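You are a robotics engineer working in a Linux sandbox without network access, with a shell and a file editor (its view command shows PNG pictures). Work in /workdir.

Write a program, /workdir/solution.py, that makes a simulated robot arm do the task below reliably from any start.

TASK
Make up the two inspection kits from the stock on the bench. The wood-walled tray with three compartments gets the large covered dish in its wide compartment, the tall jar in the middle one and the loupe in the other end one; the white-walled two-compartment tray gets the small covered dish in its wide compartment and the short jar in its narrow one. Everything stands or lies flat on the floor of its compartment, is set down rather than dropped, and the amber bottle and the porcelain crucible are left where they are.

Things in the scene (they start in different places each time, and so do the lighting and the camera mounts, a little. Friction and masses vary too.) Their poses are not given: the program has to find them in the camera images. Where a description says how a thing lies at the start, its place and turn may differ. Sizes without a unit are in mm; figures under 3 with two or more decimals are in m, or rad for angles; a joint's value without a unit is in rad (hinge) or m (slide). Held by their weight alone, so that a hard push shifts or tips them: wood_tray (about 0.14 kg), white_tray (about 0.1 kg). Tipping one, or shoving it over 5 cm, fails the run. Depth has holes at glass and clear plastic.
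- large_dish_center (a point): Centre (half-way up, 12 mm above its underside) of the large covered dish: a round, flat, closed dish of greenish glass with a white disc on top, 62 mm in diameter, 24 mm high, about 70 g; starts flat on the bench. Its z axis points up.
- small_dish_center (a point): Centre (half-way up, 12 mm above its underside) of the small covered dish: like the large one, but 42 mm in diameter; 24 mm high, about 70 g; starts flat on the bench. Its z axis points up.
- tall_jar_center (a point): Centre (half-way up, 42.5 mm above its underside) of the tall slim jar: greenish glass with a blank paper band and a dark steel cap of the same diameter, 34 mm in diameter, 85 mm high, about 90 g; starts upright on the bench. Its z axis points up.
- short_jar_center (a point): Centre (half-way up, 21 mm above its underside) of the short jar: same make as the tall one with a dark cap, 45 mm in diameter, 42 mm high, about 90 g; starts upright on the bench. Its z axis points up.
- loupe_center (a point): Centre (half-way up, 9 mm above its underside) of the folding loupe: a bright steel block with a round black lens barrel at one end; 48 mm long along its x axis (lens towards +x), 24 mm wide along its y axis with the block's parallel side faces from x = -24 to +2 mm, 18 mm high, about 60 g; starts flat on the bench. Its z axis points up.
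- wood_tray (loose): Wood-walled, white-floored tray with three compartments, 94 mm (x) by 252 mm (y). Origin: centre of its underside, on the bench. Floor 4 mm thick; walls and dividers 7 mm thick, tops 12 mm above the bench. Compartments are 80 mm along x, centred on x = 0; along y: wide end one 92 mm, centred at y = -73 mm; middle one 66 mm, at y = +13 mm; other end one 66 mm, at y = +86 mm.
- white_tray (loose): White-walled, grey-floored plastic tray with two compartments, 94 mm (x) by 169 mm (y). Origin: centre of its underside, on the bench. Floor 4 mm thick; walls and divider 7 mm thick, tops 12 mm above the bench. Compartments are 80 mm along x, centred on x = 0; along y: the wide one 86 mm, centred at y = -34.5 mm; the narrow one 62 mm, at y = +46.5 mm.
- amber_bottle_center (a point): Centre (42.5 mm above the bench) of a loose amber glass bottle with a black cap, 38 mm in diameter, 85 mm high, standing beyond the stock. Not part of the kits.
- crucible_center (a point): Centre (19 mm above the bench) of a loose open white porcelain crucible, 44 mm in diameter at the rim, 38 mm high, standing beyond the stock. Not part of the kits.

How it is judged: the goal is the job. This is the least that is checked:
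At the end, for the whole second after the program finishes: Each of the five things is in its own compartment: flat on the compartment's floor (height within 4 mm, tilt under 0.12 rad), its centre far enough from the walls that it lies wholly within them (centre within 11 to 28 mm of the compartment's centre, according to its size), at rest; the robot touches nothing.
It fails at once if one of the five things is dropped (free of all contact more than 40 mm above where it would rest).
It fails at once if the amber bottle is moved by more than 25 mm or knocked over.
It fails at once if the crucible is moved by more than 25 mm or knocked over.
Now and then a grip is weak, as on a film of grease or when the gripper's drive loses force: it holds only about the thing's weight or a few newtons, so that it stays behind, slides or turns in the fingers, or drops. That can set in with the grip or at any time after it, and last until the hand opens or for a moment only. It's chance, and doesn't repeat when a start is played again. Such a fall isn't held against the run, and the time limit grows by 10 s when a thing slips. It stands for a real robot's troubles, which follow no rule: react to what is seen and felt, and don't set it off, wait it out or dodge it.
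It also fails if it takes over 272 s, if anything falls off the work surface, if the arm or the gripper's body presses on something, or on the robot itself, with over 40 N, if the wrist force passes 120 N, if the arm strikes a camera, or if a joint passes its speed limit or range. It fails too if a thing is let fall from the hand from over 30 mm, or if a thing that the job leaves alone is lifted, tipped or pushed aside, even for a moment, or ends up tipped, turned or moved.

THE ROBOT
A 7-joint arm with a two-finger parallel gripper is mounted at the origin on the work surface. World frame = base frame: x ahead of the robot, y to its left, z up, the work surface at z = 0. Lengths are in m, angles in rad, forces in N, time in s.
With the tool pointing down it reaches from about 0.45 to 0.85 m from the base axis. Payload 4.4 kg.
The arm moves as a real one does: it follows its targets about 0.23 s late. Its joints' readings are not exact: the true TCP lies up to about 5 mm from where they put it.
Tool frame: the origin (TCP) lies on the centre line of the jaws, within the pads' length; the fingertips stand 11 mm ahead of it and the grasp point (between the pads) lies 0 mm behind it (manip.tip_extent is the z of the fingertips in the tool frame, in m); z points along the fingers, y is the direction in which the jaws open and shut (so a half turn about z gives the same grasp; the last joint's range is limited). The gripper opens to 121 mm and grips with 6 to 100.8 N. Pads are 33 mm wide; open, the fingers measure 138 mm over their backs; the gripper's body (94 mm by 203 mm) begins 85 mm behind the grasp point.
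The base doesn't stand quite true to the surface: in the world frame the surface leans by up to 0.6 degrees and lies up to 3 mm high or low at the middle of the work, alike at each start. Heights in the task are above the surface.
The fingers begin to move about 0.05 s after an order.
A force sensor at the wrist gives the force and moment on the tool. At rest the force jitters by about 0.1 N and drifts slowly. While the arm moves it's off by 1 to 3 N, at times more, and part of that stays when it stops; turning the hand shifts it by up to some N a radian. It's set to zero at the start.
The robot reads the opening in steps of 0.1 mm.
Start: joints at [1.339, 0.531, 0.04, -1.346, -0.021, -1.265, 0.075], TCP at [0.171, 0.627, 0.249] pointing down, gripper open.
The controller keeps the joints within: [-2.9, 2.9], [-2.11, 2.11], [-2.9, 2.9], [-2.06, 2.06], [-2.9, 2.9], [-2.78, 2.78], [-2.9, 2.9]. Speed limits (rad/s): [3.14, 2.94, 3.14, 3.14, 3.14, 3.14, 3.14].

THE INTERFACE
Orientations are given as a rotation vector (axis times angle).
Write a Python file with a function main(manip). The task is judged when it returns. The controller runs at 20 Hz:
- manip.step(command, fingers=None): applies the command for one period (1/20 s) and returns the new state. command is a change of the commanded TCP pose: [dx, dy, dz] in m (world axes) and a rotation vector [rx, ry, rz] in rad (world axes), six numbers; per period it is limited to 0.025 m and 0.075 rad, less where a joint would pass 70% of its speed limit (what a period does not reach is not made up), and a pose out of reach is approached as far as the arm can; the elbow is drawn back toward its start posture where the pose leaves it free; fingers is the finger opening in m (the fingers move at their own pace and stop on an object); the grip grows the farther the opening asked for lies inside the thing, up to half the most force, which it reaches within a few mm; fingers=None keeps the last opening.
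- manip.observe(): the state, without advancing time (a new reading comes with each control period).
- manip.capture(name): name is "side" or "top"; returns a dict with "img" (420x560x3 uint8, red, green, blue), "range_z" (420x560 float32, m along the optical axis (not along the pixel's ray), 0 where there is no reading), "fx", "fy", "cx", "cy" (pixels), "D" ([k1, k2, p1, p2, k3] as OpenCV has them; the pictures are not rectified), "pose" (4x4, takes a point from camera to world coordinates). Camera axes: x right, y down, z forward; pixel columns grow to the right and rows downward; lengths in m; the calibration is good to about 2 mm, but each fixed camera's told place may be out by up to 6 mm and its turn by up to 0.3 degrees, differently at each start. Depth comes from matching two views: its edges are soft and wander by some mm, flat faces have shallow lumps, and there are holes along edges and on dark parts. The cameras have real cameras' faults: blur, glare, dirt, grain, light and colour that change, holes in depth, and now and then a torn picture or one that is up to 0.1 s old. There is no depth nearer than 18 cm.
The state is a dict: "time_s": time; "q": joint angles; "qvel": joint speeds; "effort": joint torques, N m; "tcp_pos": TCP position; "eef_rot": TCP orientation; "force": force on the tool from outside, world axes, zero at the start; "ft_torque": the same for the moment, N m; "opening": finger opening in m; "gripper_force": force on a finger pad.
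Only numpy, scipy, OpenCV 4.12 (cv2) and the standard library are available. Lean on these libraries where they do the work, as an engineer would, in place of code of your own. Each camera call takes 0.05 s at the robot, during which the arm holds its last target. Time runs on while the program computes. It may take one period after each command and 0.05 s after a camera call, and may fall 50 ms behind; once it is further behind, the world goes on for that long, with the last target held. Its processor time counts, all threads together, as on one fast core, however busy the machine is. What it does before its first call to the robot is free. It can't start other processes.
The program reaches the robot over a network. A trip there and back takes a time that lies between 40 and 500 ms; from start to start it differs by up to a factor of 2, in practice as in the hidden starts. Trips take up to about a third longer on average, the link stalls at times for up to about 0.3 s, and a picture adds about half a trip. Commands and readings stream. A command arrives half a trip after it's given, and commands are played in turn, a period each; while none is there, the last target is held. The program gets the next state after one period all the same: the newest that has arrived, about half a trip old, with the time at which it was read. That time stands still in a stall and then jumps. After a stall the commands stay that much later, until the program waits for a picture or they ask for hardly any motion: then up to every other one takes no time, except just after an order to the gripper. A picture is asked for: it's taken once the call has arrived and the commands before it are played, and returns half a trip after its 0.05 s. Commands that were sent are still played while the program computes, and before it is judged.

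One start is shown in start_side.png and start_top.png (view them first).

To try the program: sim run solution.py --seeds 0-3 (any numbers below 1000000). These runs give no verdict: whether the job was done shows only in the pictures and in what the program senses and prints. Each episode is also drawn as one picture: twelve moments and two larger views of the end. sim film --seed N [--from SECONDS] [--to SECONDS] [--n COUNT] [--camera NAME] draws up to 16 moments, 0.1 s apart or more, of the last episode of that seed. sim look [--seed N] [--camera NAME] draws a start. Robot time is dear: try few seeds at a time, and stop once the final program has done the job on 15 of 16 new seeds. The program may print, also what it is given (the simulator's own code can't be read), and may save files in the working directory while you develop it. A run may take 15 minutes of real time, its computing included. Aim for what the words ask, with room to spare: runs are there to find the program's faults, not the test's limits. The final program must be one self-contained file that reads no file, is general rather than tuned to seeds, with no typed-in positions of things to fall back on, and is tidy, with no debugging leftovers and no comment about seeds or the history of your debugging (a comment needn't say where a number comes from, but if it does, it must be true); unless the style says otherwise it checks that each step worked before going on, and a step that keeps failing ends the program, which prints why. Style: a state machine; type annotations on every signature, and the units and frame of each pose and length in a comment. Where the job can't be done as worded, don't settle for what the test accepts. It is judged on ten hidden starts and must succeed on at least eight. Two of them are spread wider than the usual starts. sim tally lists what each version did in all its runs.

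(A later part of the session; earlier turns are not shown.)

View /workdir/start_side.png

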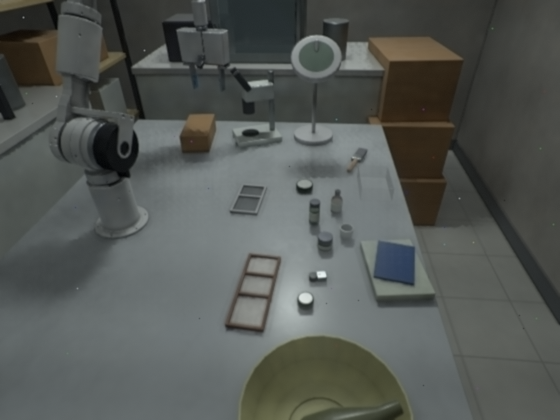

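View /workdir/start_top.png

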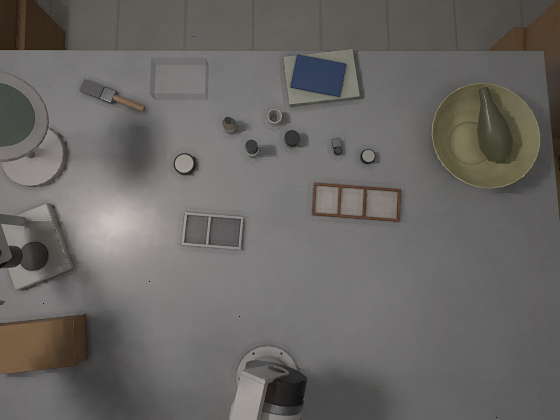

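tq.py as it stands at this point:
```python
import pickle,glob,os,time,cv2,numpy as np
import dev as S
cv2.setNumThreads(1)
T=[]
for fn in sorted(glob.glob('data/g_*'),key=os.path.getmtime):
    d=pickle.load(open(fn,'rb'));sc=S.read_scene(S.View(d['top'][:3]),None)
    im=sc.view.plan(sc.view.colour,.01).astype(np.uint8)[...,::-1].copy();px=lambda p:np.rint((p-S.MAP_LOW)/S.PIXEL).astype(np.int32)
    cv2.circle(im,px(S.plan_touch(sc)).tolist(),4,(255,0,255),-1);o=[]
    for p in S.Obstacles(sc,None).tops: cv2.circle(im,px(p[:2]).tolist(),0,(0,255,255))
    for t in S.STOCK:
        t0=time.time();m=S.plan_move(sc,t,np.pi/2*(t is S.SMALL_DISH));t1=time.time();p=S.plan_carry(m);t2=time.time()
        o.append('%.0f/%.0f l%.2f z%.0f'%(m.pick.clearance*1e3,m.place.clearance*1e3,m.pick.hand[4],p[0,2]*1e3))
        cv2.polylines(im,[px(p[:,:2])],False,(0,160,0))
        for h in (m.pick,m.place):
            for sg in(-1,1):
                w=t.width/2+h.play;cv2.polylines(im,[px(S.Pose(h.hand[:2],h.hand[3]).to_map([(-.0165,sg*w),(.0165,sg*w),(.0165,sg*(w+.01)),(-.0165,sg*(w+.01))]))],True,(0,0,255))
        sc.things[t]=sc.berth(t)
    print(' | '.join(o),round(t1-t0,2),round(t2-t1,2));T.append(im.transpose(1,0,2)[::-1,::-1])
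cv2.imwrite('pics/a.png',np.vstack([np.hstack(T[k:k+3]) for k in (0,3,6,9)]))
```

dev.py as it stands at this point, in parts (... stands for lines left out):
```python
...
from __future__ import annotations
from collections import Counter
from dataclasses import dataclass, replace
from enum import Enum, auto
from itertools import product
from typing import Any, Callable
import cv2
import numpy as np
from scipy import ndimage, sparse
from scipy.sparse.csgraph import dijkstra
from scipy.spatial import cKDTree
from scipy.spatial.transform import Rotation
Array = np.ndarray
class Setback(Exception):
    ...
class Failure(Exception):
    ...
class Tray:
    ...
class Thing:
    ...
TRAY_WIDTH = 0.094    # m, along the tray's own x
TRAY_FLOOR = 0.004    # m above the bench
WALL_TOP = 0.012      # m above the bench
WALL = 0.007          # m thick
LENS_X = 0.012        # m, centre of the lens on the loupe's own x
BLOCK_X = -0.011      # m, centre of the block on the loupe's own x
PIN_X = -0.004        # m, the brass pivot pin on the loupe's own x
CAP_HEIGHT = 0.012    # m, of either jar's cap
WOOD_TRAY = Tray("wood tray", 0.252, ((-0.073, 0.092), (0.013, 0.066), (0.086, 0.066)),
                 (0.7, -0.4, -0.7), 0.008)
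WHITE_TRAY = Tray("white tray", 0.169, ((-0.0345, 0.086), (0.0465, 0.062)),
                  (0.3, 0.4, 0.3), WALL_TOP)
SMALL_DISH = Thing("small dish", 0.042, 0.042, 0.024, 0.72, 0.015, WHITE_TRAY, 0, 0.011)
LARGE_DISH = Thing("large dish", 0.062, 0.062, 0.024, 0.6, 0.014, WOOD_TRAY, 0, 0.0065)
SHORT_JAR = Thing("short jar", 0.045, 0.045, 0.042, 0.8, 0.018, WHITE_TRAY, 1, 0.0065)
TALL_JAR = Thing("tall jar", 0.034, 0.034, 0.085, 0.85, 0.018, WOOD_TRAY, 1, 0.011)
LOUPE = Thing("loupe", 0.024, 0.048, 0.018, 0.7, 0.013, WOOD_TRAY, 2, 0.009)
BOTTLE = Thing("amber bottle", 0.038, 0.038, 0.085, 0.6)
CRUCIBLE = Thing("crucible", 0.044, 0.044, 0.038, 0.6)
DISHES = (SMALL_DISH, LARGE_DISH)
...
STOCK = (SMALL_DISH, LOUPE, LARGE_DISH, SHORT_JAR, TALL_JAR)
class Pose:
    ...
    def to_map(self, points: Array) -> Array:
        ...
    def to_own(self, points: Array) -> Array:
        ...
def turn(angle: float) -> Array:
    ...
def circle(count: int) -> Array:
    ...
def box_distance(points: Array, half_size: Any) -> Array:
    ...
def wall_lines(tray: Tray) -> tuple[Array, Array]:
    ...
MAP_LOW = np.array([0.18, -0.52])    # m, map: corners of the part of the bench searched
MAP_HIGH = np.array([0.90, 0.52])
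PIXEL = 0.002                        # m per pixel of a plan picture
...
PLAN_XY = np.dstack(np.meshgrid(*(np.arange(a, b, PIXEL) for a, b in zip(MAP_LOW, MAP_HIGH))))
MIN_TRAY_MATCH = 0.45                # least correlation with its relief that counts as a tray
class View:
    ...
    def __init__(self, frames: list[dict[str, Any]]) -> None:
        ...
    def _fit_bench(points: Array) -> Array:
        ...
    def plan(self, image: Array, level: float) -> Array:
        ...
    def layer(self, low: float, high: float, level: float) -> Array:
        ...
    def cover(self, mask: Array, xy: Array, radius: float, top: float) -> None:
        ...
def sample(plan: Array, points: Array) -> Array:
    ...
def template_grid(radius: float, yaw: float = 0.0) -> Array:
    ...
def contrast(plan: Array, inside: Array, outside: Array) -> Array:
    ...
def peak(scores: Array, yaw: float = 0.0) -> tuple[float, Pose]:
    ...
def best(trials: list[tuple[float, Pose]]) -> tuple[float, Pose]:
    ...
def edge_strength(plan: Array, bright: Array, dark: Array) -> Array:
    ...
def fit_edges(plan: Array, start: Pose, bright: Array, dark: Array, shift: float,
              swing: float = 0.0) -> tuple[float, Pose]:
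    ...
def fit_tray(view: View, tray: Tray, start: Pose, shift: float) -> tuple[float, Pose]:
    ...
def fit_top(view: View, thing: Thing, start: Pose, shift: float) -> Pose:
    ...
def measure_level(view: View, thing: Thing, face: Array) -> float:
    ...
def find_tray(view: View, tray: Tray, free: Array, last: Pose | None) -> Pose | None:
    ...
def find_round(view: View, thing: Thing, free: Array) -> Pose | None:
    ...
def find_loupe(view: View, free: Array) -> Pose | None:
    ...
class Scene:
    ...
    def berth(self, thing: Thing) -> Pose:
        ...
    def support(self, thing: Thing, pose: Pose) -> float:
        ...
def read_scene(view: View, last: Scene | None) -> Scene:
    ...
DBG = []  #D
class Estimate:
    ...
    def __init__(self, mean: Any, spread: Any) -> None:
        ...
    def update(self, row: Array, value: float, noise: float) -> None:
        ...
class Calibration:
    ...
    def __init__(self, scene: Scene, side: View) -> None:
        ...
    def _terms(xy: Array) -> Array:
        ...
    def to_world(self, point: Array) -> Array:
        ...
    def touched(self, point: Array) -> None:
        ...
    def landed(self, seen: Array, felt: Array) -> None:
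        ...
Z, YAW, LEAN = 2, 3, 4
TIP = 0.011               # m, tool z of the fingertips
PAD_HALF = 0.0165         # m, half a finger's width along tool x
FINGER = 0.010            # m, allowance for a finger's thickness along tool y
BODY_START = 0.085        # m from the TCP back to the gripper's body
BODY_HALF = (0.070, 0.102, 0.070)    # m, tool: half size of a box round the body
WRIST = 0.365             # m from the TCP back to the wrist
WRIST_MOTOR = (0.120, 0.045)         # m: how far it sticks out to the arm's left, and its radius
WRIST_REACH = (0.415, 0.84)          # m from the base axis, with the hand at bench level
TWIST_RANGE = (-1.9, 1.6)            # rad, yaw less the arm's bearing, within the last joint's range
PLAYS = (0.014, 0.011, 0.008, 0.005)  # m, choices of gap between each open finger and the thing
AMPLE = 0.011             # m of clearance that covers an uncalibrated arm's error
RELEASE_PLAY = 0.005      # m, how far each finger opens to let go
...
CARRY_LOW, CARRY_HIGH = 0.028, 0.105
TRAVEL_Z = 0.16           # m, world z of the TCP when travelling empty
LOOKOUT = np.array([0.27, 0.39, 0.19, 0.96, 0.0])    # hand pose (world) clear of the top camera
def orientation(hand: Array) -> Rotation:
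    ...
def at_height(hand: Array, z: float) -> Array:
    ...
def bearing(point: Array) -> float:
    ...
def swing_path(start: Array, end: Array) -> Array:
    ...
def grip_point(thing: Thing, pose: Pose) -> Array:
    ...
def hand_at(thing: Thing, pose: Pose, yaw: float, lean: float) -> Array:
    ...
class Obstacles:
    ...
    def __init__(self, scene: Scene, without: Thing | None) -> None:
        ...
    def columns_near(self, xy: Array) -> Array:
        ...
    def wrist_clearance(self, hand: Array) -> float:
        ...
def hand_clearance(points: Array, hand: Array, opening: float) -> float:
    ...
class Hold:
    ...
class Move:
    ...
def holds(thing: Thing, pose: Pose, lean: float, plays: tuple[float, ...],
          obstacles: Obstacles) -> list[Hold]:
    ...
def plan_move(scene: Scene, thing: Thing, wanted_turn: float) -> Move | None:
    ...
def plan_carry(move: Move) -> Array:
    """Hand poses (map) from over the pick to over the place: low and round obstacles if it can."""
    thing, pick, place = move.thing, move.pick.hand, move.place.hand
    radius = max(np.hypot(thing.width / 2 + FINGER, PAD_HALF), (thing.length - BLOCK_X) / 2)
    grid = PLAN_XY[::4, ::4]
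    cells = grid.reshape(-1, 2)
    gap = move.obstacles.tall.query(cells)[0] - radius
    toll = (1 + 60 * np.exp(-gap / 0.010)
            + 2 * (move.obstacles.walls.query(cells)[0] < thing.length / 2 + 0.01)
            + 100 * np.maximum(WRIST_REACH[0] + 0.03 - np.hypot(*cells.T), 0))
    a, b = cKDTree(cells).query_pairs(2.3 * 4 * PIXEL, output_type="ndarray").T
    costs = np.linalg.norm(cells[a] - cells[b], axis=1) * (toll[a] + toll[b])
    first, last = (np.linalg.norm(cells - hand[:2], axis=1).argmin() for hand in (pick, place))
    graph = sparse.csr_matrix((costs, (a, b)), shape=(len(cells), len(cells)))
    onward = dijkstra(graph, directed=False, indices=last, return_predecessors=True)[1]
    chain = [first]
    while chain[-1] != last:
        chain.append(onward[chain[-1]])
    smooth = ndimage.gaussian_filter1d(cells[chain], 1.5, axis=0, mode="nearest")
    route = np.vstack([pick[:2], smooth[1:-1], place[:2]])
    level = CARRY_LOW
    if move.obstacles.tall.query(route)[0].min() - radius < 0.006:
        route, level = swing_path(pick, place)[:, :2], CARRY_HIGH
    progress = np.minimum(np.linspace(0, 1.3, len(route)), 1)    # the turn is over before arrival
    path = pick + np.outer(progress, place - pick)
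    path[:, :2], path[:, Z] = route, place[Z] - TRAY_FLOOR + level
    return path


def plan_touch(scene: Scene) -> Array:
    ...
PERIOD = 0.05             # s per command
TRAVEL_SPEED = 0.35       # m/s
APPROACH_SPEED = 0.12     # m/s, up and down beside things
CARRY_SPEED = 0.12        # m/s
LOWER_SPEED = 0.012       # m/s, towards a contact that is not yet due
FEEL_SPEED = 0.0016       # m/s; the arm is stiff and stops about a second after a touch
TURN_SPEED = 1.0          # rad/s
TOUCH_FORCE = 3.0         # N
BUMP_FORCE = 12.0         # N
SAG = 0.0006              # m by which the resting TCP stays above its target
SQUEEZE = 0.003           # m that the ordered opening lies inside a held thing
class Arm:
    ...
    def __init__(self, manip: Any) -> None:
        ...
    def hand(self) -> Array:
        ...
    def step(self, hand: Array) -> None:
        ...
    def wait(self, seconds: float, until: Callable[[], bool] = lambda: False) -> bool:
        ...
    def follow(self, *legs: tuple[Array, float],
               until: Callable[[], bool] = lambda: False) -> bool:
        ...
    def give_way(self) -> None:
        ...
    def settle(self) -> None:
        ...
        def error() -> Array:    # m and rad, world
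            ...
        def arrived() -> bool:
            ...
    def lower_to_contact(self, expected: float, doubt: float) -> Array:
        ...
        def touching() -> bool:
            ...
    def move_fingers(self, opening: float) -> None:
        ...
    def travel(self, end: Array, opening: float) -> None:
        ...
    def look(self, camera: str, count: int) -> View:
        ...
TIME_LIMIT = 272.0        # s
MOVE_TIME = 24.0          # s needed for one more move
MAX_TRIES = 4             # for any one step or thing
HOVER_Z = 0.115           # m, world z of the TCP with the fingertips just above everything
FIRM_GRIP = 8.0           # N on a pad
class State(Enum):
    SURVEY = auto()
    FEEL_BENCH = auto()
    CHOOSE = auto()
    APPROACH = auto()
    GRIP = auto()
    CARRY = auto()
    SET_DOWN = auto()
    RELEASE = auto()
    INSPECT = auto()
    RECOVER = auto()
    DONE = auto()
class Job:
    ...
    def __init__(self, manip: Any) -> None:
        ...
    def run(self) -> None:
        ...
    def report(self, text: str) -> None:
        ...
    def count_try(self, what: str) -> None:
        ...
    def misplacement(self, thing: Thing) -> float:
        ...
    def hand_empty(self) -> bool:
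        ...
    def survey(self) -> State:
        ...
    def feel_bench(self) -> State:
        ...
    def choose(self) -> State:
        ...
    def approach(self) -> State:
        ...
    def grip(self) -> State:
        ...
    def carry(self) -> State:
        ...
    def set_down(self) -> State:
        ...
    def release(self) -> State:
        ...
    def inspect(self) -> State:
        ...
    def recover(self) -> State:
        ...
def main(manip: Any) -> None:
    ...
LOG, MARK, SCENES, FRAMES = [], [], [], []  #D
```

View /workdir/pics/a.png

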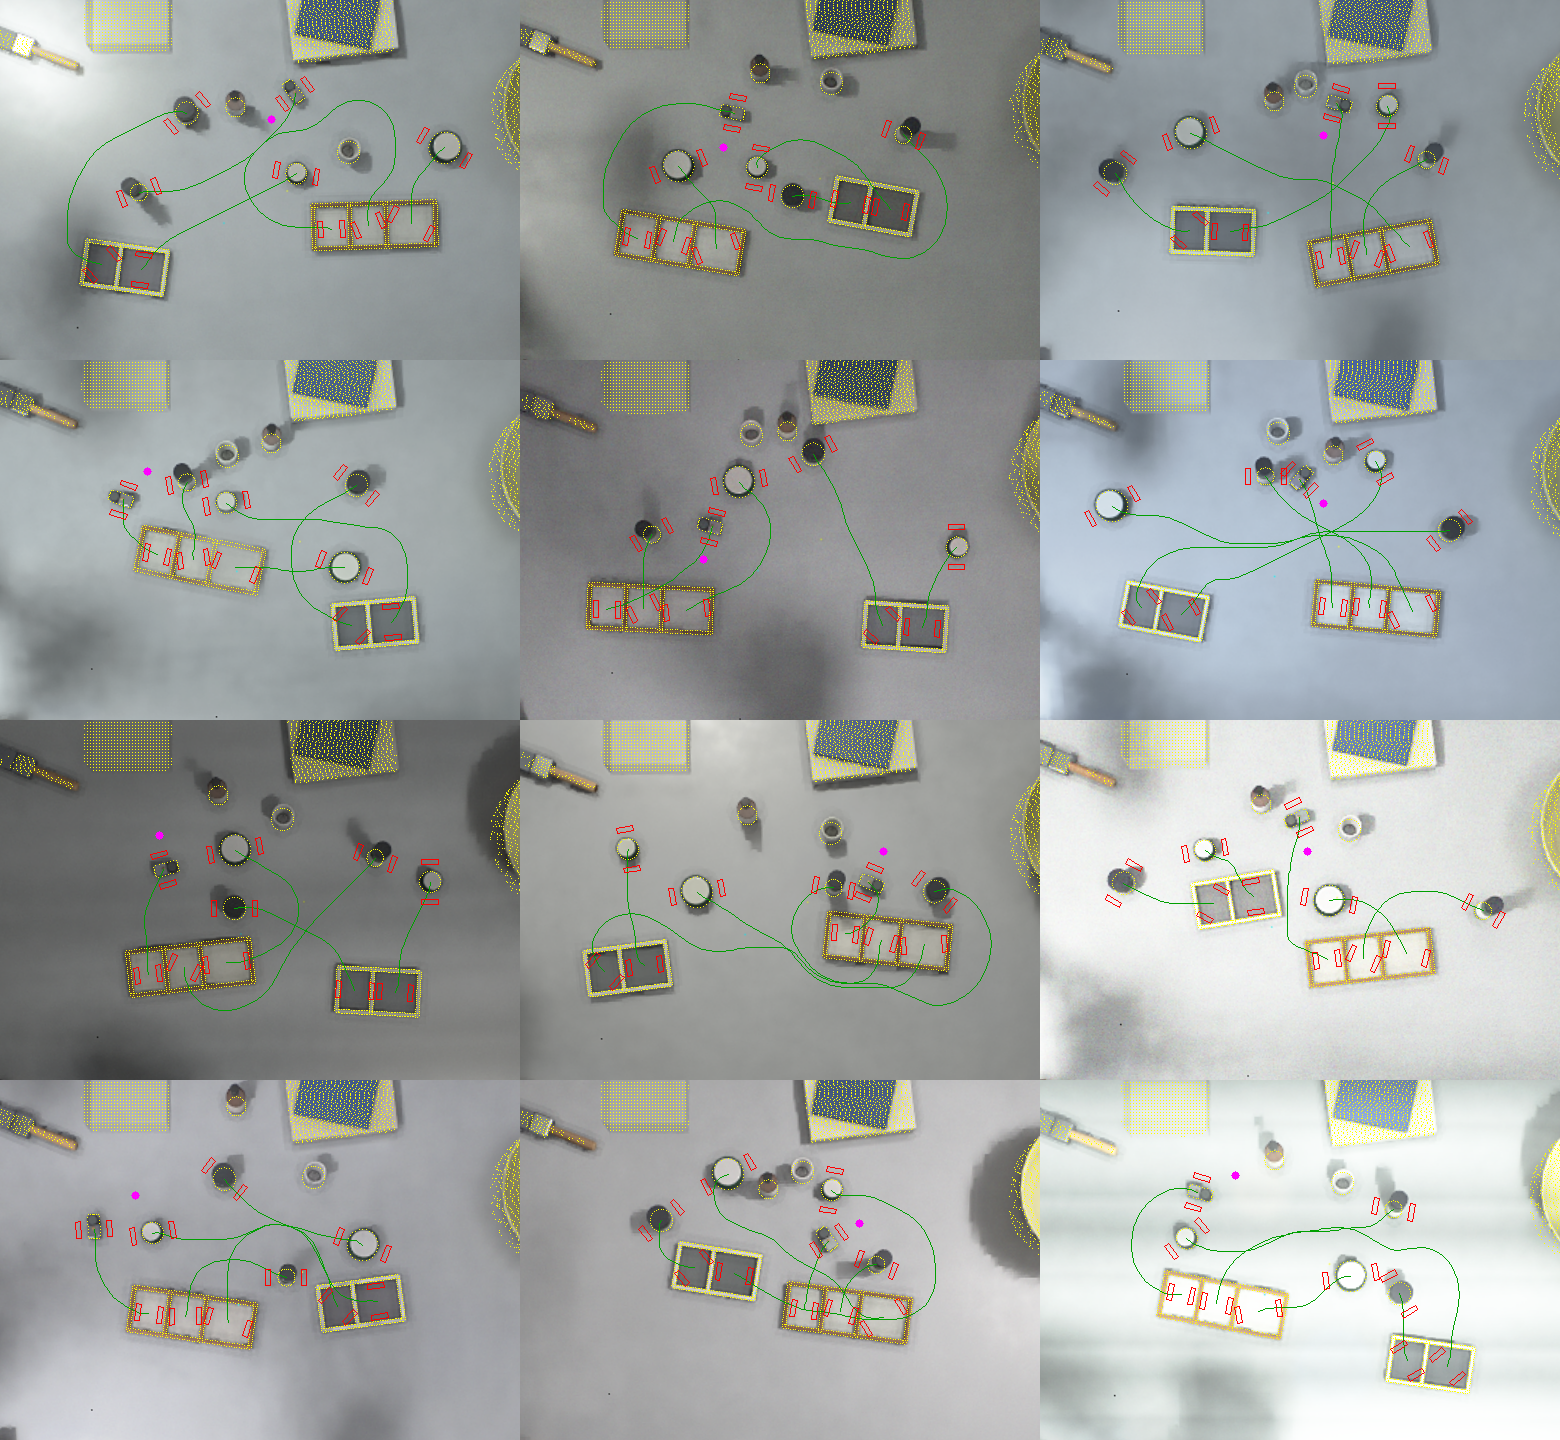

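```bash
cd /workdir; sed -i 's/1 + 60 \* np.exp(-gap \/ 0.010)/1 + 50 * np.exp(-gap \/ 0.007)/; s/+ 100 \* np.maximum(WRIST_REACH\[0\] + 0.03/+ 1000 * np.maximum(WRIST_REACH[0] + 0.02/' dev.py; python3 tq.py | grep -c z1[1-9]; sim run dev.py --seeds 0-1
```

```text
2
seed 0: ran (186.41 s, 9.74 s of it while the program computed)
  peaks (forces smoothed over 0.04 s; joint_speed as a share of its limit): {'wrist_N': 26.09, 'joint_speed': 0.27}
  printed:
          update -1.7 sd 5.1
    [ 20.2 s] moving the small dish
          ([0.613, 0.066, 0.02, 0.175, 0.0], 0.014, 0.014) ([0.375, -0.265, 0.024, -1.484, 0.0], 0.005, 0.005)
          grip 0.041106 50.4 [ 0.7 -0.4 -0.2]
          carry z 0.046 47
    [ 46.1 s] SET_DOWN: nothing was felt under the hand
          wood tr 0.85/-0.24 white t 0.86/-0.24 tall ja 1.00/0.64 amber b 1.00/0.73 large d 0.87/0.35 short j 0.99/0.61 small d 0.90/0.65 loupe 0.93/1.31 crucibl 0.93/0.69
    [ 56.4 s] moving the loupe
          ([0.62, 0.272, 0.016, 1.234, 0.0], 0.014, 0.014) ([0.51, 0.205, 0.02, -0.197, 0.0], 0.005, 0.005)
          grip 0.023664 50.4 [0.2 0.4 0.1]
          carry z 0.042 15
          contact -0.6 0.023664 50.4 [ 0.54  0.67 -0.13 -1.84  0.13 -0.64  0.53]
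          wood tr 0.86/-0.22 white t 0.86/-0.23 tall ja 1.00/0.64 amber b 1.00/0.71 large d 0.87/0.34 short j 0.99/0.53 small d 0.90/0.58 loupe 0.95/0.00 crucibl 0.91/0.68
          off [ 9.6 -4.7] 4.0
          update 4.8 sd 5.2
          update -5.2 sd 4.8
          update -0.7 sd 1.0
          cal [-6.3  0.5 -0.6  2.6  0.8  1.5] [-1.9 -5.1 -0.4]
    [ 82.4 s] moving the large dish
          ([0.483, -0.17, 0.021, -0.349, 0.0], 0.014, 0.014) ([0.484, 0.048, 0.025, -0.371, 0.0], 0.005, 0.005)
          grip 0.061098 50.4 [ 0.6 -0.6  0.2]
          carry z 0.047 27
          contact -0.6 0.061098 50.4 [ 0.37  0.62 -0.26 -1.98  0.27 -0.58  0.3 ]
          wood tr 0.86/-0.22 white t 0.88/-0.23 tall ja 1.00/0.67 amber b 1.00/0.76 large d 0.89/0.34 short j 0.99/0.57 small d 0.90/0.63 loupe 0.95/0.00 crucibl 0.91/0.71
          off [ 3.2 -1.3] 4.0
          update 1.0 sd 1.7
          update -3.4 sd 1.8
          update -0.7 sd 1.0
          cal [-4.9  0.1 -5.9  2.8  0.4  2. ] [-1.7 -4.9 -1.6]
    [108.9 s] moving the short jar
          ([0.648, -0.194, 0.036, -0.524, 0.08], 0.014, 0.014) ([0.364, -0.185, 0.04, -0.616, 0.08], 0.005, 0.005)
          grip 0.044166 50.4 [ 0.6 -0.7  0.4]
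          carry z 0.062 33
          contact -1.1 0.044166 50.4 [-0.08  0.59 -0.43 -2.05  0.41 -0.66 -0.18]
          wood tr 0.86/-0.22 white t 0.89/-0.23 tall ja 1.00/0.70 amber b 1.00/0.74 large d 0.89/0.37 short j 1.00/0.56 small d 0.90/0.63 loupe 0.95/-0.26 crucibl 0.92/0.68
          off [ 2.1 -2.4] 4.0
          update 0.8 sd 1.9
          update -3.3 sd 2.5
          update -1.2 sd 1.4
          cal [-4.8  5.6 -6.9  3.  -4.3  0.9] [-2.1 -1.9 -1.8]
    [136.9 s] moving the tall jar
          ([0.654, 0.145, 0.078, 0.175, 0.0], 0.014, 0.014) ([0.501, 0.132, 0.082, 0.152, 0.0], 0.005, 0.005)
          grip 0.033048 50.4 [ 0.7 -0.   0.5]
          carry z 0.103 11
          contact 0.2 0.033048 50.4 [ 0.4   0.51 -0.08 -1.91  0.06 -0.72  0.13]
          wood tr 0.88/-0.19 white t 0.88/-0.23 tall ja 1.00/0.67 amber b 1.00/0.73 large d 0.89/0.39 short j 1.00/0.67 small d 0.90/0.54 loupe 0.94/0.00 crucibl 0.93/0.62
          off [-0.2 -0.5] 4.0
          update 0.7 sd 1.3
          update 0.3 sd 1.7
          update 0.1 sd 0.9
          cal [-5.3  4.9 -6.7  3.2 -5.2  0.7] [-2.1 -2.  -1.8]
    [160.6 s] moving the loupe
          ([0.518, 0.199, 0.02, -0.25, 0.0], 0.005, 0.0006) ([0.51, 0.205, 0.02, -0.197, 0.0], 0.005, 0.005)
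          grip 0.023766 50.1 [ 1.1 -0.1 -0.9]
          carry z 0.042 2
          contact -0.2 0.023766 50.1 [ 0.51  0.65 -0.07 -1.86  0.07 -0.63  0.6 ]
          wood tr 0.87/-0.21 white t 0.88/-0.23 tall ja 1.00/0.66 amber b 1.00/0.71 large d 0.89/0.35 short j 1.00/0.60 small d 0.90/0.59 loupe 0.95/0.00 crucibl 0.93/0.69
          off [1.4 0.4] 4.0
          update -0.0 sd 1.2
          update -1.2 sd 1.5
          update -0.0 sd 0.8
          cal [-5.3  5.  -6.8  3.2 -5.2  0.6] [-2.1 -2.  -1.8]
    [183.6 s] both kits are made up; mm off centre: small dish 2.9, loupe 1.5, large dish 3.2, short jar 3.4, tall jar 0.5
    data/r_3439050.pkl moved [('amber bottle', 0.0), ('crucible', 0.0), ('wood tray', 0.0), ('white tray', 4.6)]
seed 1: ran (156.99 s, 8.54 s of it while the program computed)
  peaks (forces smoothed over 0.04 s; joint_speed as a share of its limit): {'wrist_N': 29.55, 'joint_speed': 0.26}
  printed:
          update -1.4 sd 5.0
    [ 20.6 s] moving the small dish
          ([0.686, -0.175, 0.02, -1.571, 0.0], 0.014, 0.014) ([0.435, 0.139, 0.024, -0.036, 0.0], 0.005, 0.005)
          grip 0.041106 50.4 [-0.5  0.9  0.1]
          carry z 0.046 35
          contact -2.0 0.041106 50.4 [ 0.54  0.58 -0.22 -2.05  0.24 -0.53  0.18]
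          wood tr 0.87/-0.39 white t 0.87/-0.30 tall ja 1.00/0.68 amber b 1.00/0.73 large d 0.91/0.32 short j 1.00/0.60 small d 0.92/0.63 loupe 0.97/-1.83 crucibl 0.87/0.66
          off [-2.2 -1.9] 4.0
          update 2.2 sd 5.2
          update 0.8 sd 5.7
          update -2.1 sd 1.8
          cal [ 3.9 -0.1  0.1 -5.1 -0.1  0.1] [-1.9 -2.4 -2.6]
    [ 49.1 s] moving the loupe
          ([0.692, -0.074, 0.017, 1.284, 0.08], 0.014, 0.014) ([0.383, -0.062, 0.021, 0.179, 0.08], 0.005, 0.005)
          grip 0.023664 50.4 [0.3 0.2 1. ]
          carry z 0.043 33
          contact -0.7 0.023664 50.4 [ 0.35  0.7  -0.59 -2.05  0.59 -0.65 -0.83]
          wood tr 0.87/-0.37 white t 0.87/-0.30 tall ja 1.00/0.69 amber b 1.00/0.74 large d 0.91/0.36 short j 0.99/0.51 small d 0.92/0.63 loupe 0.98/-2.88 crucibl 0.90/0.72
          off [-0.5  2.6] 4.0
          update -2.5 sd 1.9
          update -1.7 sd 3.6
          update -0.8 sd 1.3
          cal [ 4.9  0.1 -0.  -5.9  3.3  3.5] [-2.  -0.8 -1.9]
    [ 76.5 s] moving the large dish
          ([0.632, 0.217, 0.021, 0.349, 0.0], 0.014, 0.014) ([0.406, -0.22, 0.025, 0.356, 0.0], 0.005, 0.005)
          grip 0.061098 50.4 [-0.4  0.1  0.3]
          carry z 0.046 36
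          contact 0.9 0.061098 50.4 [-0.32  0.57 -0.14 -2.04  0.14 -0.54 -0.92]
          wood tr 0.87/-0.35 white t 0.87/-0.30 tall ja 1.00/0.73 amber b 1.00/0.73 large d 0.91/0.42 short j 1.00/0.58 small d 0.92/0.65 loupe 0.98/-2.88 crucibl 0.93/0.66
          off [-1.3  1.5] 4.0
          update -1.6 sd 1.6
          update 1.4 sd 2.9
          update 0.8 sd 1.5
          cal [ 5.2 -0.7 -2.6 -6.   4.7  5.1] [-2.  -1.5 -2.9]
    [104.4 s] moving the short jar
          ([0.553, 0.369, 0.035, 0.698, 0.0], 0.014, 0.014) ([0.438, 0.22, 0.039, 0.665, 0.0], 0.005, 0.005)
          grip 0.044166 50.4 [ 0.3 -0.1  0.1]
          carry z 0.06 16
          contact -0.2 0.044166 50.4 [ 0.6   0.56 -0.09 -1.99  0.09 -0.6  -0.22]
          wood tr 0.88/-0.35 white t 0.88/-0.30 tall ja 1.00/0.67 amber b 1.00/0.73 large d 0.91/0.39 short j 1.00/0.50 small d 0.92/0.61 loupe 0.97/-2.88 crucibl 0.89/0.65
          off [ 2.4 -0.1] 4.0
          update 1.8 sd 1.5
          update -1.4 sd 1.6
          update -0.2 sd 0.8
          cal [ 4.6 -0.7 -3.4 -5.6  5.8  7.2] [-2.  -1.4 -2.8]
    [128.1 s] moving the tall jar
          ([0.579, -0.254, 0.079, -0.349, 0.08], 0.014, 0.014) ([0.391, -0.135, 0.083, -0.342, 0.08], 0.005, 0.005)
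          grip 0.033048 50.4 [-0.7  0.3  0.7]
          carry z 0.106 22
          contact 0.2 0.033048 50.4 [-0.11  0.45 -0.19 -2.04  0.13 -0.74 -0.05]
          wood tr 0.87/-0.34 white t 0.88/-0.30 tall ja 1.00/0.66 amber b 1.00/0.74 large d 0.91/0.40 short j 1.00/0.55 small d 0.92/0.53 loupe 0.97/-2.88 crucibl 0.90/0.65
          off [0.7 0.8] 4.0
          update -0.8 sd 1.3
          update -0.4 sd 2.0
          update 0.0 sd 0.9
          cal [ 4.4 -0.6 -3.2 -5.7  6.3  7.4] [-2.  -1.5 -2.8]
    [154.1 s] both kits are made up; mm off centre: small dish 2.9, loupe 2.7, large dish 2.0, short jar 2.0, tall jar 1.1
    data/r_3264865.pkl moved [('amber bottle', 0.0), ('crucible', 2.8), ('wood tray', 0.0), ('white tray', 0.0)]
seed 0 drawn, picture: /workdir/pics/film_16_0.png
seed 1 drawn, picture: /workdir/pics/film_16_1.png
2 run
```

```bash
cd /workdir; cat > lg.py <<'E'
import pickle,sys,numpy as np
L,M,F=pickle.load(open(sys.argv[1],'rb'));a,b=map(float,sys.argv[2:4]);k=int(sys.argv[4]);M=dict(M)
for i,(h,f,s) in enumerate(L):
    if a<s['time_s']<b:
        if i in M: print(M[i])
        if i%k==0: print('%.2f'%s['time_s'],'%.1f'%(h[2]*1e3),(s['tcp_pos']*1e3).round(1),'f%.1f o%.1f g%.1f'%(f*1e3,s['opening']*1e3,s['gripper_force']),s['force'].round(1),s['ft_torque'].round(2))
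E
python3 lg.py data/r_3439050.pkl 26 50 4; python3 - <<'E'
import pickle
L,M,F=pickle.load(open('/workdir/data/r_3264865.pkl','rb'))
print([(n,round(L[min(i,len(L)-1)][2]['time_s'],1)) for i,n in M])
E
```

View /workdir/pics/film_16_0.png

```text
26.12 17.2 [610.8  63.5  23.2] f70.0 o70.0 g0.0 [ 0.9 -0.9  0.1] [-0.04 -0.04 -0.01]
26.32 17.2 [610.6  63.5  19.1] f70.0 o70.0 g0.0 [ 0.5 -0.6 -0.3] [-0.03 -0.02 -0.01]
GRIP
26.45 17.2 [610.8  63.5  18.5] f64.2 o70.0 g0.0 [ 0.5 -0.6 -0. ] [-0.03 -0.03 -0.02]
26.73 17.2 [610.7  63.5  18.1] f56.4 o70.0 g0.0 [ 0.5 -0.5  0.1] [-0.05 -0.02 -0.01]
26.92 17.2 [610.7  63.5  18. ] f48.7 o70.0 g0.0 [ 0.5 -0.6 -0. ] [-0.04 -0.03 -0.  ]
27.10 17.2 [610.7  63.5  18. ] f40.9 o64.1 g0.0 [ 0.5 -0.6  0. ] [-0.04 -0.04 -0.01]
27.25 17.2 [610.7  63.6  17.9] f39.0 o58.3 g0.0 [ 0.6 -0.7 -0.2] [-0.04 -0.03 -0.01]
27.50 17.2 [610.6  63.5  18. ] f39.0 o53.8 g0.0 [ 0.5 -0.3 -0.1] [-0.03 -0.02  0.  ]
27.72 17.2 [610.6  63.6  17.9] f39.0 o45.5 g0.0 [ 0.4 -0.2 -0.2] [-0.01 -0.   -0.01]
27.88 17.2 [610.6  63.6  17.9] f39.0 o41.1 g50.4 [ 0.4 -0.5 -0.2] [-0.04 -0.03 -0.02]
28.12 17.2 [610.6  63.5  17.9] f39.0 o41.1 g50.4 [ 0.7 -0.4 -0.2] [-0.04 -0.04  0.02]
CARRY
28.30 19.4 [610.6  63.5  17.9] f39.0 o41.1 g50.4 [ 0.5 -0.4  0.1] [-0.05 -0.03  0.01]
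28.42 29.2 [610.6  63.5  17.9] f39.0 o41.1 g50.4 [ 0.2 -0.3  0.3] [-0.06 -0.04 -0.  ]
28.72 40.6 [610.6  63.5  17.9] f39.0 o41.1 g50.4 [ 0.5 -0.6  0.2] [-0.05 -0.04 -0.  ]
28.89 45.6 [610.7  63.6  17.9] f39.0 o41.1 g50.4 [ 0.7 -0.6  0.1] [-0.04 -0.05 -0.  ]
29.04 45.8 [610.6  63.6  17.9] f39.0 o41.1 g50.4 [ 0.5 -0.5 -0. ] [-0.06 -0.03 -0.01]
29.32 45.8 [609.7  63.5  24.1] f39.0 o41.1 g50.4 [ 0.2 -0.7 -0.3] [-0.03 -0.03 -0.  ]
29.53 45.8 [610.7  63.9  36.5] f39.0 o41.1 g50.4 [ 0.2  0.8 -1.5] [-0.01 -0.02 -0.01]
29.68 45.8 [610.9  63.8  42.9] f39.0 o41.1 g50.4 [ 0.5 -0.3 -1. ] [-0.04 -0.04 -0.01]
29.93 45.8 [610.6  63.6  45.9] f39.0 o41.1 g50.4 [ 0.6 -0.1 -0.6] [-0.02 -0.03  0.01]
30.13 45.9 [610.5  63.6  46.2] f39.0 o41.1 g50.4 [ 0.4 -0.4 -0.7] [-0.04 -0.03 -0.01]
30.19 46.0 [610.6  63.5  46.3] f39.0 o41.1 g50.4 [ 0.6 -0.4 -0.5] [-0.03 -0.06 -0.01]
30.53 46.1 [610.7  63.5  46.6] f39.0 o41.1 g50.4 [ 0.8 -0.4 -0.4] [-0.05 -0.02 -0.01]
30.69 46.1 [610.7  63.4  46.8] f39.0 o41.1 g50.4 [ 0.9 -0.2 -0.5] [-0.01 -0.07 -0.02]
30.91 46.1 [606.6  55.9  46.5] f39.0 o41.1 g50.4 [ 0.8 -0.2 -0.5] [ 0.03 -0.07  0.01]
31.12 46.2 [597.1  35.3  46.8] f39.0 o41.1 g50.4 [ 0.5 -0.6 -0.7] [-0.03 -0.05 -0.01]
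31.33 46.2 [587.6  12.9  46.9] f39.0 o41.1 g50.4 [ 0.3 -0.4  0.2] [-0.03 -0.01  0.01]
31.50 46.2 [581.9  -5.8  46.9] f39.0 o41.1 g50.4 [-0.6  0.1 -0.1] [-0.03 -0.01  0.01]
31.65 46.2 [579.2 -23.3  47.4] f39.0 o41.1 g50.4 [ 0.9 -0.1 -0.3] [-0.03 -0.03 -0.01]
31.81 46.3 [578.2 -42.2  47.1] f39.0 o41.1 g50.4 [ 1.  -0.4 -0.2] [-0.06 -0.04 -0.01]
32.10 46.3 [577.8 -77.2  47.1] f39.0 o41.1 g50.4 [ 0.2 -0.6 -0.8] [-0.07 -0.03  0.01]
32.29 46.4 [ 577.7 -100.2   47.1] f39.0 o41.1 g50.4 [ 1.4 -1.1 -1.8] [-0.07 -0.02 -0.02]
32.45 46.4 [ 577.  -119.1   47.1] f39.0 o41.1 g50.4 [ 0.1 -0.8 -0.2] [-0.06 -0.03 -0.01]
32.69 46.5 [ 573.5 -147.8   47.1] f39.0 o41.1 g50.4 [ 0.6 -0.4  0.3] [-0.07 -0.03 -0.01]
32.93 46.7 [ 568.8 -176.3   47.1] f39.0 o41.1 g50.4 [ 0.5 -2.1 -1.1] [-0.1  -0.01 -0.01]
33.13 46.8 [ 564.8 -199.9   47.1] f39.0 o41.1 g50.4 [ 1.4 -0.9 -1.6] [-0.07 -0.03 -0.  ]
33.26 47.0 [ 562.1 -214.7   47.1] f39.0 o41.1 g50.4 [ 2.3 -0.7 -0.8] [-0.08 -0.03 -0.02]
33.42 47.1 [ 556.5 -233.6   47. ] f39.0 o41.1 g50.4 [ 0.4 -1.6 -0.1] [-0.1  -0.04 -0.02]
33.73 47.3 [ 534.6 -261.7   46.8] f39.0 o41.1 g50.4 [ 0.1 -1.5 -1. ] [-0.1  -0.03 -0.02]
33.86 47.5 [ 522.3 -269.5   47.3] f39.0 o41.1 g50.4 [ 1.6 -2.  -0.2] [-0.1  -0.02 -0.02]
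34.12 47.6 [ 493.5 -278.9   47.7] f39.0 o41.1 g50.4 [ 0.2 -1.6 -0.3] [-0.11 -0.01 -0.03]
34.32 47.7 [ 469.9 -281.7   48. ] f39.0 o41.1 g50.4 [ 0.1 -1.9 -2. ] [-0.11 -0.   -0.03]
34.39 47.8 [ 460.7 -282.4   48.1] f39.0 o41.1 g50.4 [-1.  -2.  -1.1] [-0.09 -0.01 -0.  ]
34.67 47.8 [ 427.  -282.4   48.2] f39.0 o41.1 g50.4 [-0.1 -1.3 -0.4] [-0.11  0.   -0.01]
34.93 47.8 [ 397.2 -277.8   48.3] f39.0 o41.1 g50.4 [-0.4 -1.  -1.3] [-0.11  0.04 -0.02]
35.09 47.8 [ 382.3 -273.    48.6] f39.0 o41.1 g50.4 [ 0.3 -2.  -0.7] [-0.09  0.06 -0.02]
35.33 47.8 [ 374.3 -268.4   48.5] f39.0 o41.1 g50.4 [-0.2 -1.5 -0.4] [-0.09  0.02  0.  ]
SET_DOWN
35.52 47.6 [ 373.2 -267.6   48.3] f39.0 o41.1 g50.4 [ 0.1 -1.7 -0.5] [-0.1  -0.01 -0.01]
35.72 45.9 [ 372.9 -267.5   48.4] f39.0 o41.6 g15.7 [-0.1 -1.6 -0.8] [-0.11  0.01 -0.01]
35.85 43.6 [ 372.9 -267.5   48.4] f39.0 o41.6 g15.5 [-0.  -1.6 -0.7] [-0.09 -0.    0.  ]
36.07 41.2 [ 372.8 -267.5   48.5] f39.0 o41.6 g15.5 [ 0.1 -1.5 -0.7] [-0.1   0.   -0.02]
36.31 38.8 [ 373.  -267.6   48.3] f39.0 o41.6 g15.5 [-0.  -1.7 -0.5] [-0.09 -0.01 -0.01]
36.53 36.4 [ 372.8 -267.6   46. ] f39.0 o41.6 g15.5 [ 0.8 -1.5 -0.7] [-0.07 -0.01 -0.01]
36.72 34.0 [ 372.7 -267.5   43.6] f39.0 o41.6 g15.5 [-0.2 -1.5 -0.7] [-0.09 -0.01 -0.01]
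36.91 31.6 [ 372.7 -267.4   41.2] f39.0 o41.6 g15.5 [ 0.5 -1.4 -0.9] [-0.09 -0.03 -0.02]
37.04 29.2 [ 372.7 -267.5   39.6] f39.0 o41.6 g15.5 [ 0.2 -1.9 -0.8] [-0.11  0.01 -0.  ]
37.32 27.1 [ 372.7 -267.5   36.3] f39.0 o41.6 g15.5 [ 0.  -1.7 -0.6] [-0.09  0.01 -0.  ]
37.51 26.4 [ 372.7 -267.4   34. ] f39.0 o41.6 g15.5 [ 0.1 -1.8 -0.9] [-0.1  -0.01 -0.01]
37.73 26.1 [ 372.8 -267.4   31.4] f39.0 o41.6 g15.5 [ 0.  -1.7 -0.5] [-0.09 -0.   -0.01]
37.92 25.8 [ 372.7 -267.4   29.2] f39.0 o41.6 g15.5 [-0.3 -1.5 -0.4] [-0.08  0.   -0.03]
38.12 25.5 [ 372.7 -267.4   27.7] f39.0 o41.6 g15.5 [-0.1 -1.8 -0.4] [-0.1   0.01 -0.01]
38.33 25.2 [ 372.8 -267.4   27.2] f39.0 o41.6 g15.5 [ 0.5 -1.5 -0.8] [-0.1  -0.   -0.03]
38.53 24.8 [ 372.8 -267.4   26.7] f39.0 o41.6 g15.5 [ 0.1 -1.4 -0.4] [-0.08  0.01 -0.02]
38.73 24.5 [ 372.8 -267.4   26.3] f39.0 o41.6 g15.5 [ 0.  -1.2 -0.6] [-0.1  -0.02 -0.02]
38.88 24.2 [ 372.8 -267.5   26.1] f39.0 o41.6 g15.5 [-0.  -1.6 -0.6] [-0.09  0.   -0.  ]
39.13 23.9 [ 372.8 -267.4   25.7] f39.0 o41.6 g15.5 [ 0.1 -1.  -0.6] [-0.08 -0.   -0.01]
39.23 23.6 [ 372.8 -267.5   25.6] f39.0 o41.6 g15.5 [-0.3 -1.1 -0.6] [-0.08  0.   -0.01]
39.44 23.2 [ 372.8 -267.4   25.2] f39.0 o41.6 g15.5 [ 0.1 -1.3 -0.7] [-0.09 -0.01 -0.01]
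39.73 22.9 [ 372.8 -267.4   24.8] f39.0 o41.6 g15.5 [ 0.2 -1.2 -0.5] [-0.08 -0.   -0.01]
39.92 22.6 [ 372.8 -267.4   24.4] f39.0 o41.6 g15.5 [ 0.2 -1.1 -0.3] [-0.08 -0.01  0.01]
40.12 22.3 [ 372.7 -267.4   24.1] f39.0 o41.6 g15.5 [-0.1 -1.3 -0.7] [-0.1   0.   -0.01]
40.27 22.0 [ 372.8 -267.4   23.9] f39.0 o41.6 g15.5 [-0.2 -1.2 -0.6] [-0.09  0.   -0.01]
40.52 21.6 [ 372.8 -267.4   23.5] f39.0 o41.6 g15.5 [ 0.  -1.2 -0.6] [-0.07 -0.01 -0.01]
40.73 21.3 [ 372.8 -267.5   23.2] f39.0 o41.6 g15.5 [-0.1 -0.8  1.7] [-0.02  0.01 -0.01]
40.90 21.0 [ 372.8 -267.6   23. ] f39.0 o41.6 g15.5 [ 0.1 -0.9  1.9] [-0.02  0.01 -0.01]
41.11 20.7 [ 372.8 -267.6   22.6] f39.0 o41.6 g15.5 [-0.1 -1.3  1.8] [-0.11  0.03  0.  ]
41.33 20.4 [ 372.8 -267.5   22.2] f39.0 o41.6 g15.5 [ 0.  -1.3  1.7] [-0.12  0.01 -0.01]
41.51 20.0 [ 372.8 -267.5   21.9] f39.0 o41.6 g15.5 [ 0.1 -1.2  1.5] [-0.11 -0.01 -0.02]
41.66 19.7 [ 372.8 -267.4   21.6] f39.0 o41.6 g15.5 [ 0.2 -0.9  1.5] [-0.1  -0.02  0.  ]
41.87 19.4 [ 372.8 -267.4   21.4] f39.0 o41.6 g15.5 [ 0.  -1.   1.8] [-0.1  -0.05  0.  ]
42.10 19.1 [ 372.8 -267.4   21.1] f39.0 o41.6 g15.5 [ 0.3 -1.3  1.5] [-0.07 -0.05 -0.01]
42.29 18.8 [ 372.8 -267.4   20.7] f39.0 o41.6 g15.5 [ 0.5 -1.3  1.7] [-0.09 -0.06 -0.01]
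42.53 18.4 [ 372.8 -267.4   20.3] f39.0 o41.6 g15.5 [ 0.2 -1.4  1.5] [-0.07 -0.08 -0.01]
42.73 18.1 [ 372.8 -267.5   20. ] f39.0 o41.6 g15.5 [ 0.3 -1.3  1.8] [-0.08 -0.08 -0.02]
42.90 17.8 [ 372.8 -267.4   19.7] f39.0 o41.6 g15.5 [ 0.5 -1.1  1.5] [-0.09 -0.09 -0.01]
43.11 17.5 [ 372.7 -267.5   19.5] f39.0 o41.6 g15.5 [ 0.2 -1.   1.6] [-0.09 -0.09 -0.03]
43.33 17.2 [ 372.8 -267.4   19.1] f39.0 o41.6 g15.5 [ 0.5 -1.4  1.4] [-0.09 -0.09 -0.02]
43.49 16.8 [ 372.7 -267.4   18.7] f39.0 o41.6 g15.5 [ 0.4 -1.2  1.5] [-0.09 -0.07 -0.02]
43.66 16.5 [ 372.8 -267.4   18.5] f39.0 o41.6 g15.5 [ 0.1 -1.3  1.8] [-0.08 -0.06 -0.01]
43.85 16.2 [ 372.8 -267.4   18.2] f39.0 o41.6 g15.5 [ 0.2 -1.2  1.6] [-0.09 -0.07 -0.01]
44.03 15.9 [ 372.7 -267.4   17.9] f39.0 o41.6 g15.5 [ 0.2 -1.7  1.7] [-0.08 -0.08 -0.01]
44.33 15.6 [ 372.8 -267.5   17.5] f39.0 o41.6 g15.5 [ 0.3 -1.4  1.7] [-0.09 -0.07 -0.02]
44.52 15.2 [ 372.7 -267.4   17.1] f39.0 o41.6 g15.5 [ 0.5 -1.2  1.5] [-0.09 -0.07 -0.01]
44.67 14.9 [ 372.7 -267.4   16.8] f39.0 o41.7 g15.5 [ 0.3 -1.4  1.4] [-0.07 -0.07 -0.01]
44.92 14.8 [ 372.7 -267.4   16.4] f39.0 o41.7 g15.5 [ 0.2 -1.1  1.5] [-0.09 -0.06 -0.  ]
45.08 14.8 [ 372.8 -267.4   16.2] f39.0 o41.7 g15.5 [ 0.2 -1.5  1.6] [-0.09 -0.06 -0.  ]
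45.33 14.8 [ 372.8 -267.5   15.8] f39.0 o41.7 g15.5 [ 0.3 -1.4  1.4] [-0.09 -0.07 -0.02]
45.51 14.8 [ 372.7 -267.4   15.6] f39.0 o41.7 g15.5 [ 0.1 -1.5  1.4] [-0.08 -0.06 -0.02]
45.71 14.8 [ 372.8 -267.4   15.5] f39.0 o41.7 g15.5 [ 0.  -1.5  1.6] [-0.1  -0.06 -0.02]
45.92 14.8 [ 372.8 -267.4   15.5] f39.0 o41.7 g15.5 [ 0.2 -1.3  1.3] [-0.11 -0.06  0.01]
RECOVER
46.13 14.8 [ 372.7 -267.4   15.5] f39.0 o41.7 g15.5 [ 0.2 -1.5  1.6] [-0.09 -0.04 -0.03]
46.33 14.6 [ 372.7 -267.4   15.5] f39.0 o41.7 g15.5 [ 0.3 -1.6  1.5] [-0.1  -0.06 -0.02]
46.52 14.4 [ 372.7 -267.4   15.5] f39.0 o41.7 g15.5 [ 0.2 -1.5  1.4] [-0.1  -0.06 -0.01]
46.67 14.0 [ 372.7 -267.4   15.5] f39.0 o41.7 g15.5 [ 0.2 -1.5  1.6] [-0.1  -0.05 -0.02]
46.92 13.7 [ 372.8 -267.5   15.5] f39.0 o41.7 g15.5 [ 0.1 -1.5  1.4] [-0.08 -0.06 -0.01]
47.10 13.4 [ 372.8 -267.4   15.3] f39.0 o41.7 g15.5 [ 0.2 -1.3  1.7] [-0.08 -0.06 -0.  ]
47.29 13.1 [ 372.7 -267.4   14.9] f39.0 o41.7 g15.5 [ 0.2 -1.5  1.6] [-0.09 -0.03  0.  ]
47.42 12.8 [ 372.7 -267.4   14.7] f39.0 o41.7 g15.5 [ 0.4 -1.2  1.8] [-0.07 -0.05 -0.01]
47.67 12.4 [ 372.8 -267.4   14.3] f39.0 o41.7 g15.5 [ 0.3 -1.4  1.6] [-0.1  -0.07 -0.02]
47.87 12.1 [ 372.7 -267.4   14. ] f39.0 o41.7 g16.1 [ 0.3 -1.2  3.2] [-0.05  0.02 -0.01]
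RELEASE
48.09 13.4 [ 372.8 -267.5   14. ] f39.0 o41.7 g16.0 [ 0.2 -0.5 10. ] [ 0.09  0.26 -0.03]
48.30 13.4 [ 372.8 -267.6   14. ] f39.0 o41.8 g16.1 [-0.5 -0.2 16.3] [ 0.15  0.46 -0.05]
48.48 13.4 [ 372.9 -267.6   13.9] f42.7 o41.8 g16.4 [-0.5  0.1 20.9] [ 0.2   0.59 -0.04]
48.71 13.4 [ 372.9 -267.7   13.9] f50.1 o41.8 g15.5 [-0.5 -0.2 22.3] [ 0.2   0.59 -0.05]
48.88 13.4 [ 372.9 -267.6   13.9] f52.0 o41.8 g14.9 [-0.6 -0.9 18.1] [ 0.    0.59 -0.04]
49.13 13.4 [ 373.1 -267.7   14. ] f52.0 o44.1 g5.7 [ 2.5 -1.1 12. ] [ 0.   -0.33 -0.07]
49.27 13.4 [ 373.  -267.7   14. ] f52.0 o48.9 g6.0 [ 1.9 -1.3 12.3] [-0.07 -0.18 -0.07]
INSPECT
49.48 15.4 [ 373.  -267.7   14. ] f52.0 o51.9 g6.1 [ 2.3 -1.2 13. ] [-0.06 -0.2  -0.07]
49.64 31.5 [ 373.1 -267.7   14. ] f52.0 o52.0 g6.1 [ 2.3 -1.2 12.3] [-0.06 -0.24 -0.1 ]
49.93 55.4 [ 373.1 -267.7   14. ] f52.0 o52.0 g6.1 [ 2.4 -1.1 12.6] [-0.05 -0.25 -0.07]
[('SURVEY', 6.4), ('FEEL_BENCH', 7.5), ('CHOOSE', 20.6), ('APPROACH', 20.6), ('GRIP', 27.6), ('CARRY', 29.4), ('SET_DOWN', 35.7), ('RELEASE', 42.1), ('INSPECT', 43.5), ('CHOOSE', 50.5), ('APPROACH', 50.5), ('GRIP', 56.4), ('CARRY', 58.1), ('SET_DOWN', 63.5), ('RELEASE', 69.1), ('INSPECT', 70.5), ('CHOOSE', 77.9), ('APPROACH', 77.9), ('GRIP', 83.0), ('CARRY', 84.7), ('SET_DOWN', 91.8), ('RELEASE', 96.4), ('INSPECT', 97.8), ('CHOOSE', 105.7), ('APPROACH', 105.7), ('GRIP', 110.4), ('CARRY', 112.1), ('SET_DOWN', 116.4), ('RELEASE', 121.6), ('INSPECT', 122.9), ('CHOOSE', 129.4), ('APPROACH', 129.4), ('GRIP', 135.2), ('CARRY', 137.0), ('SET_DOWN', 141.9), ('RELEASE', 146.9), ('INSPECT', 148.2), ('CHOOSE', 151.5)]
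```

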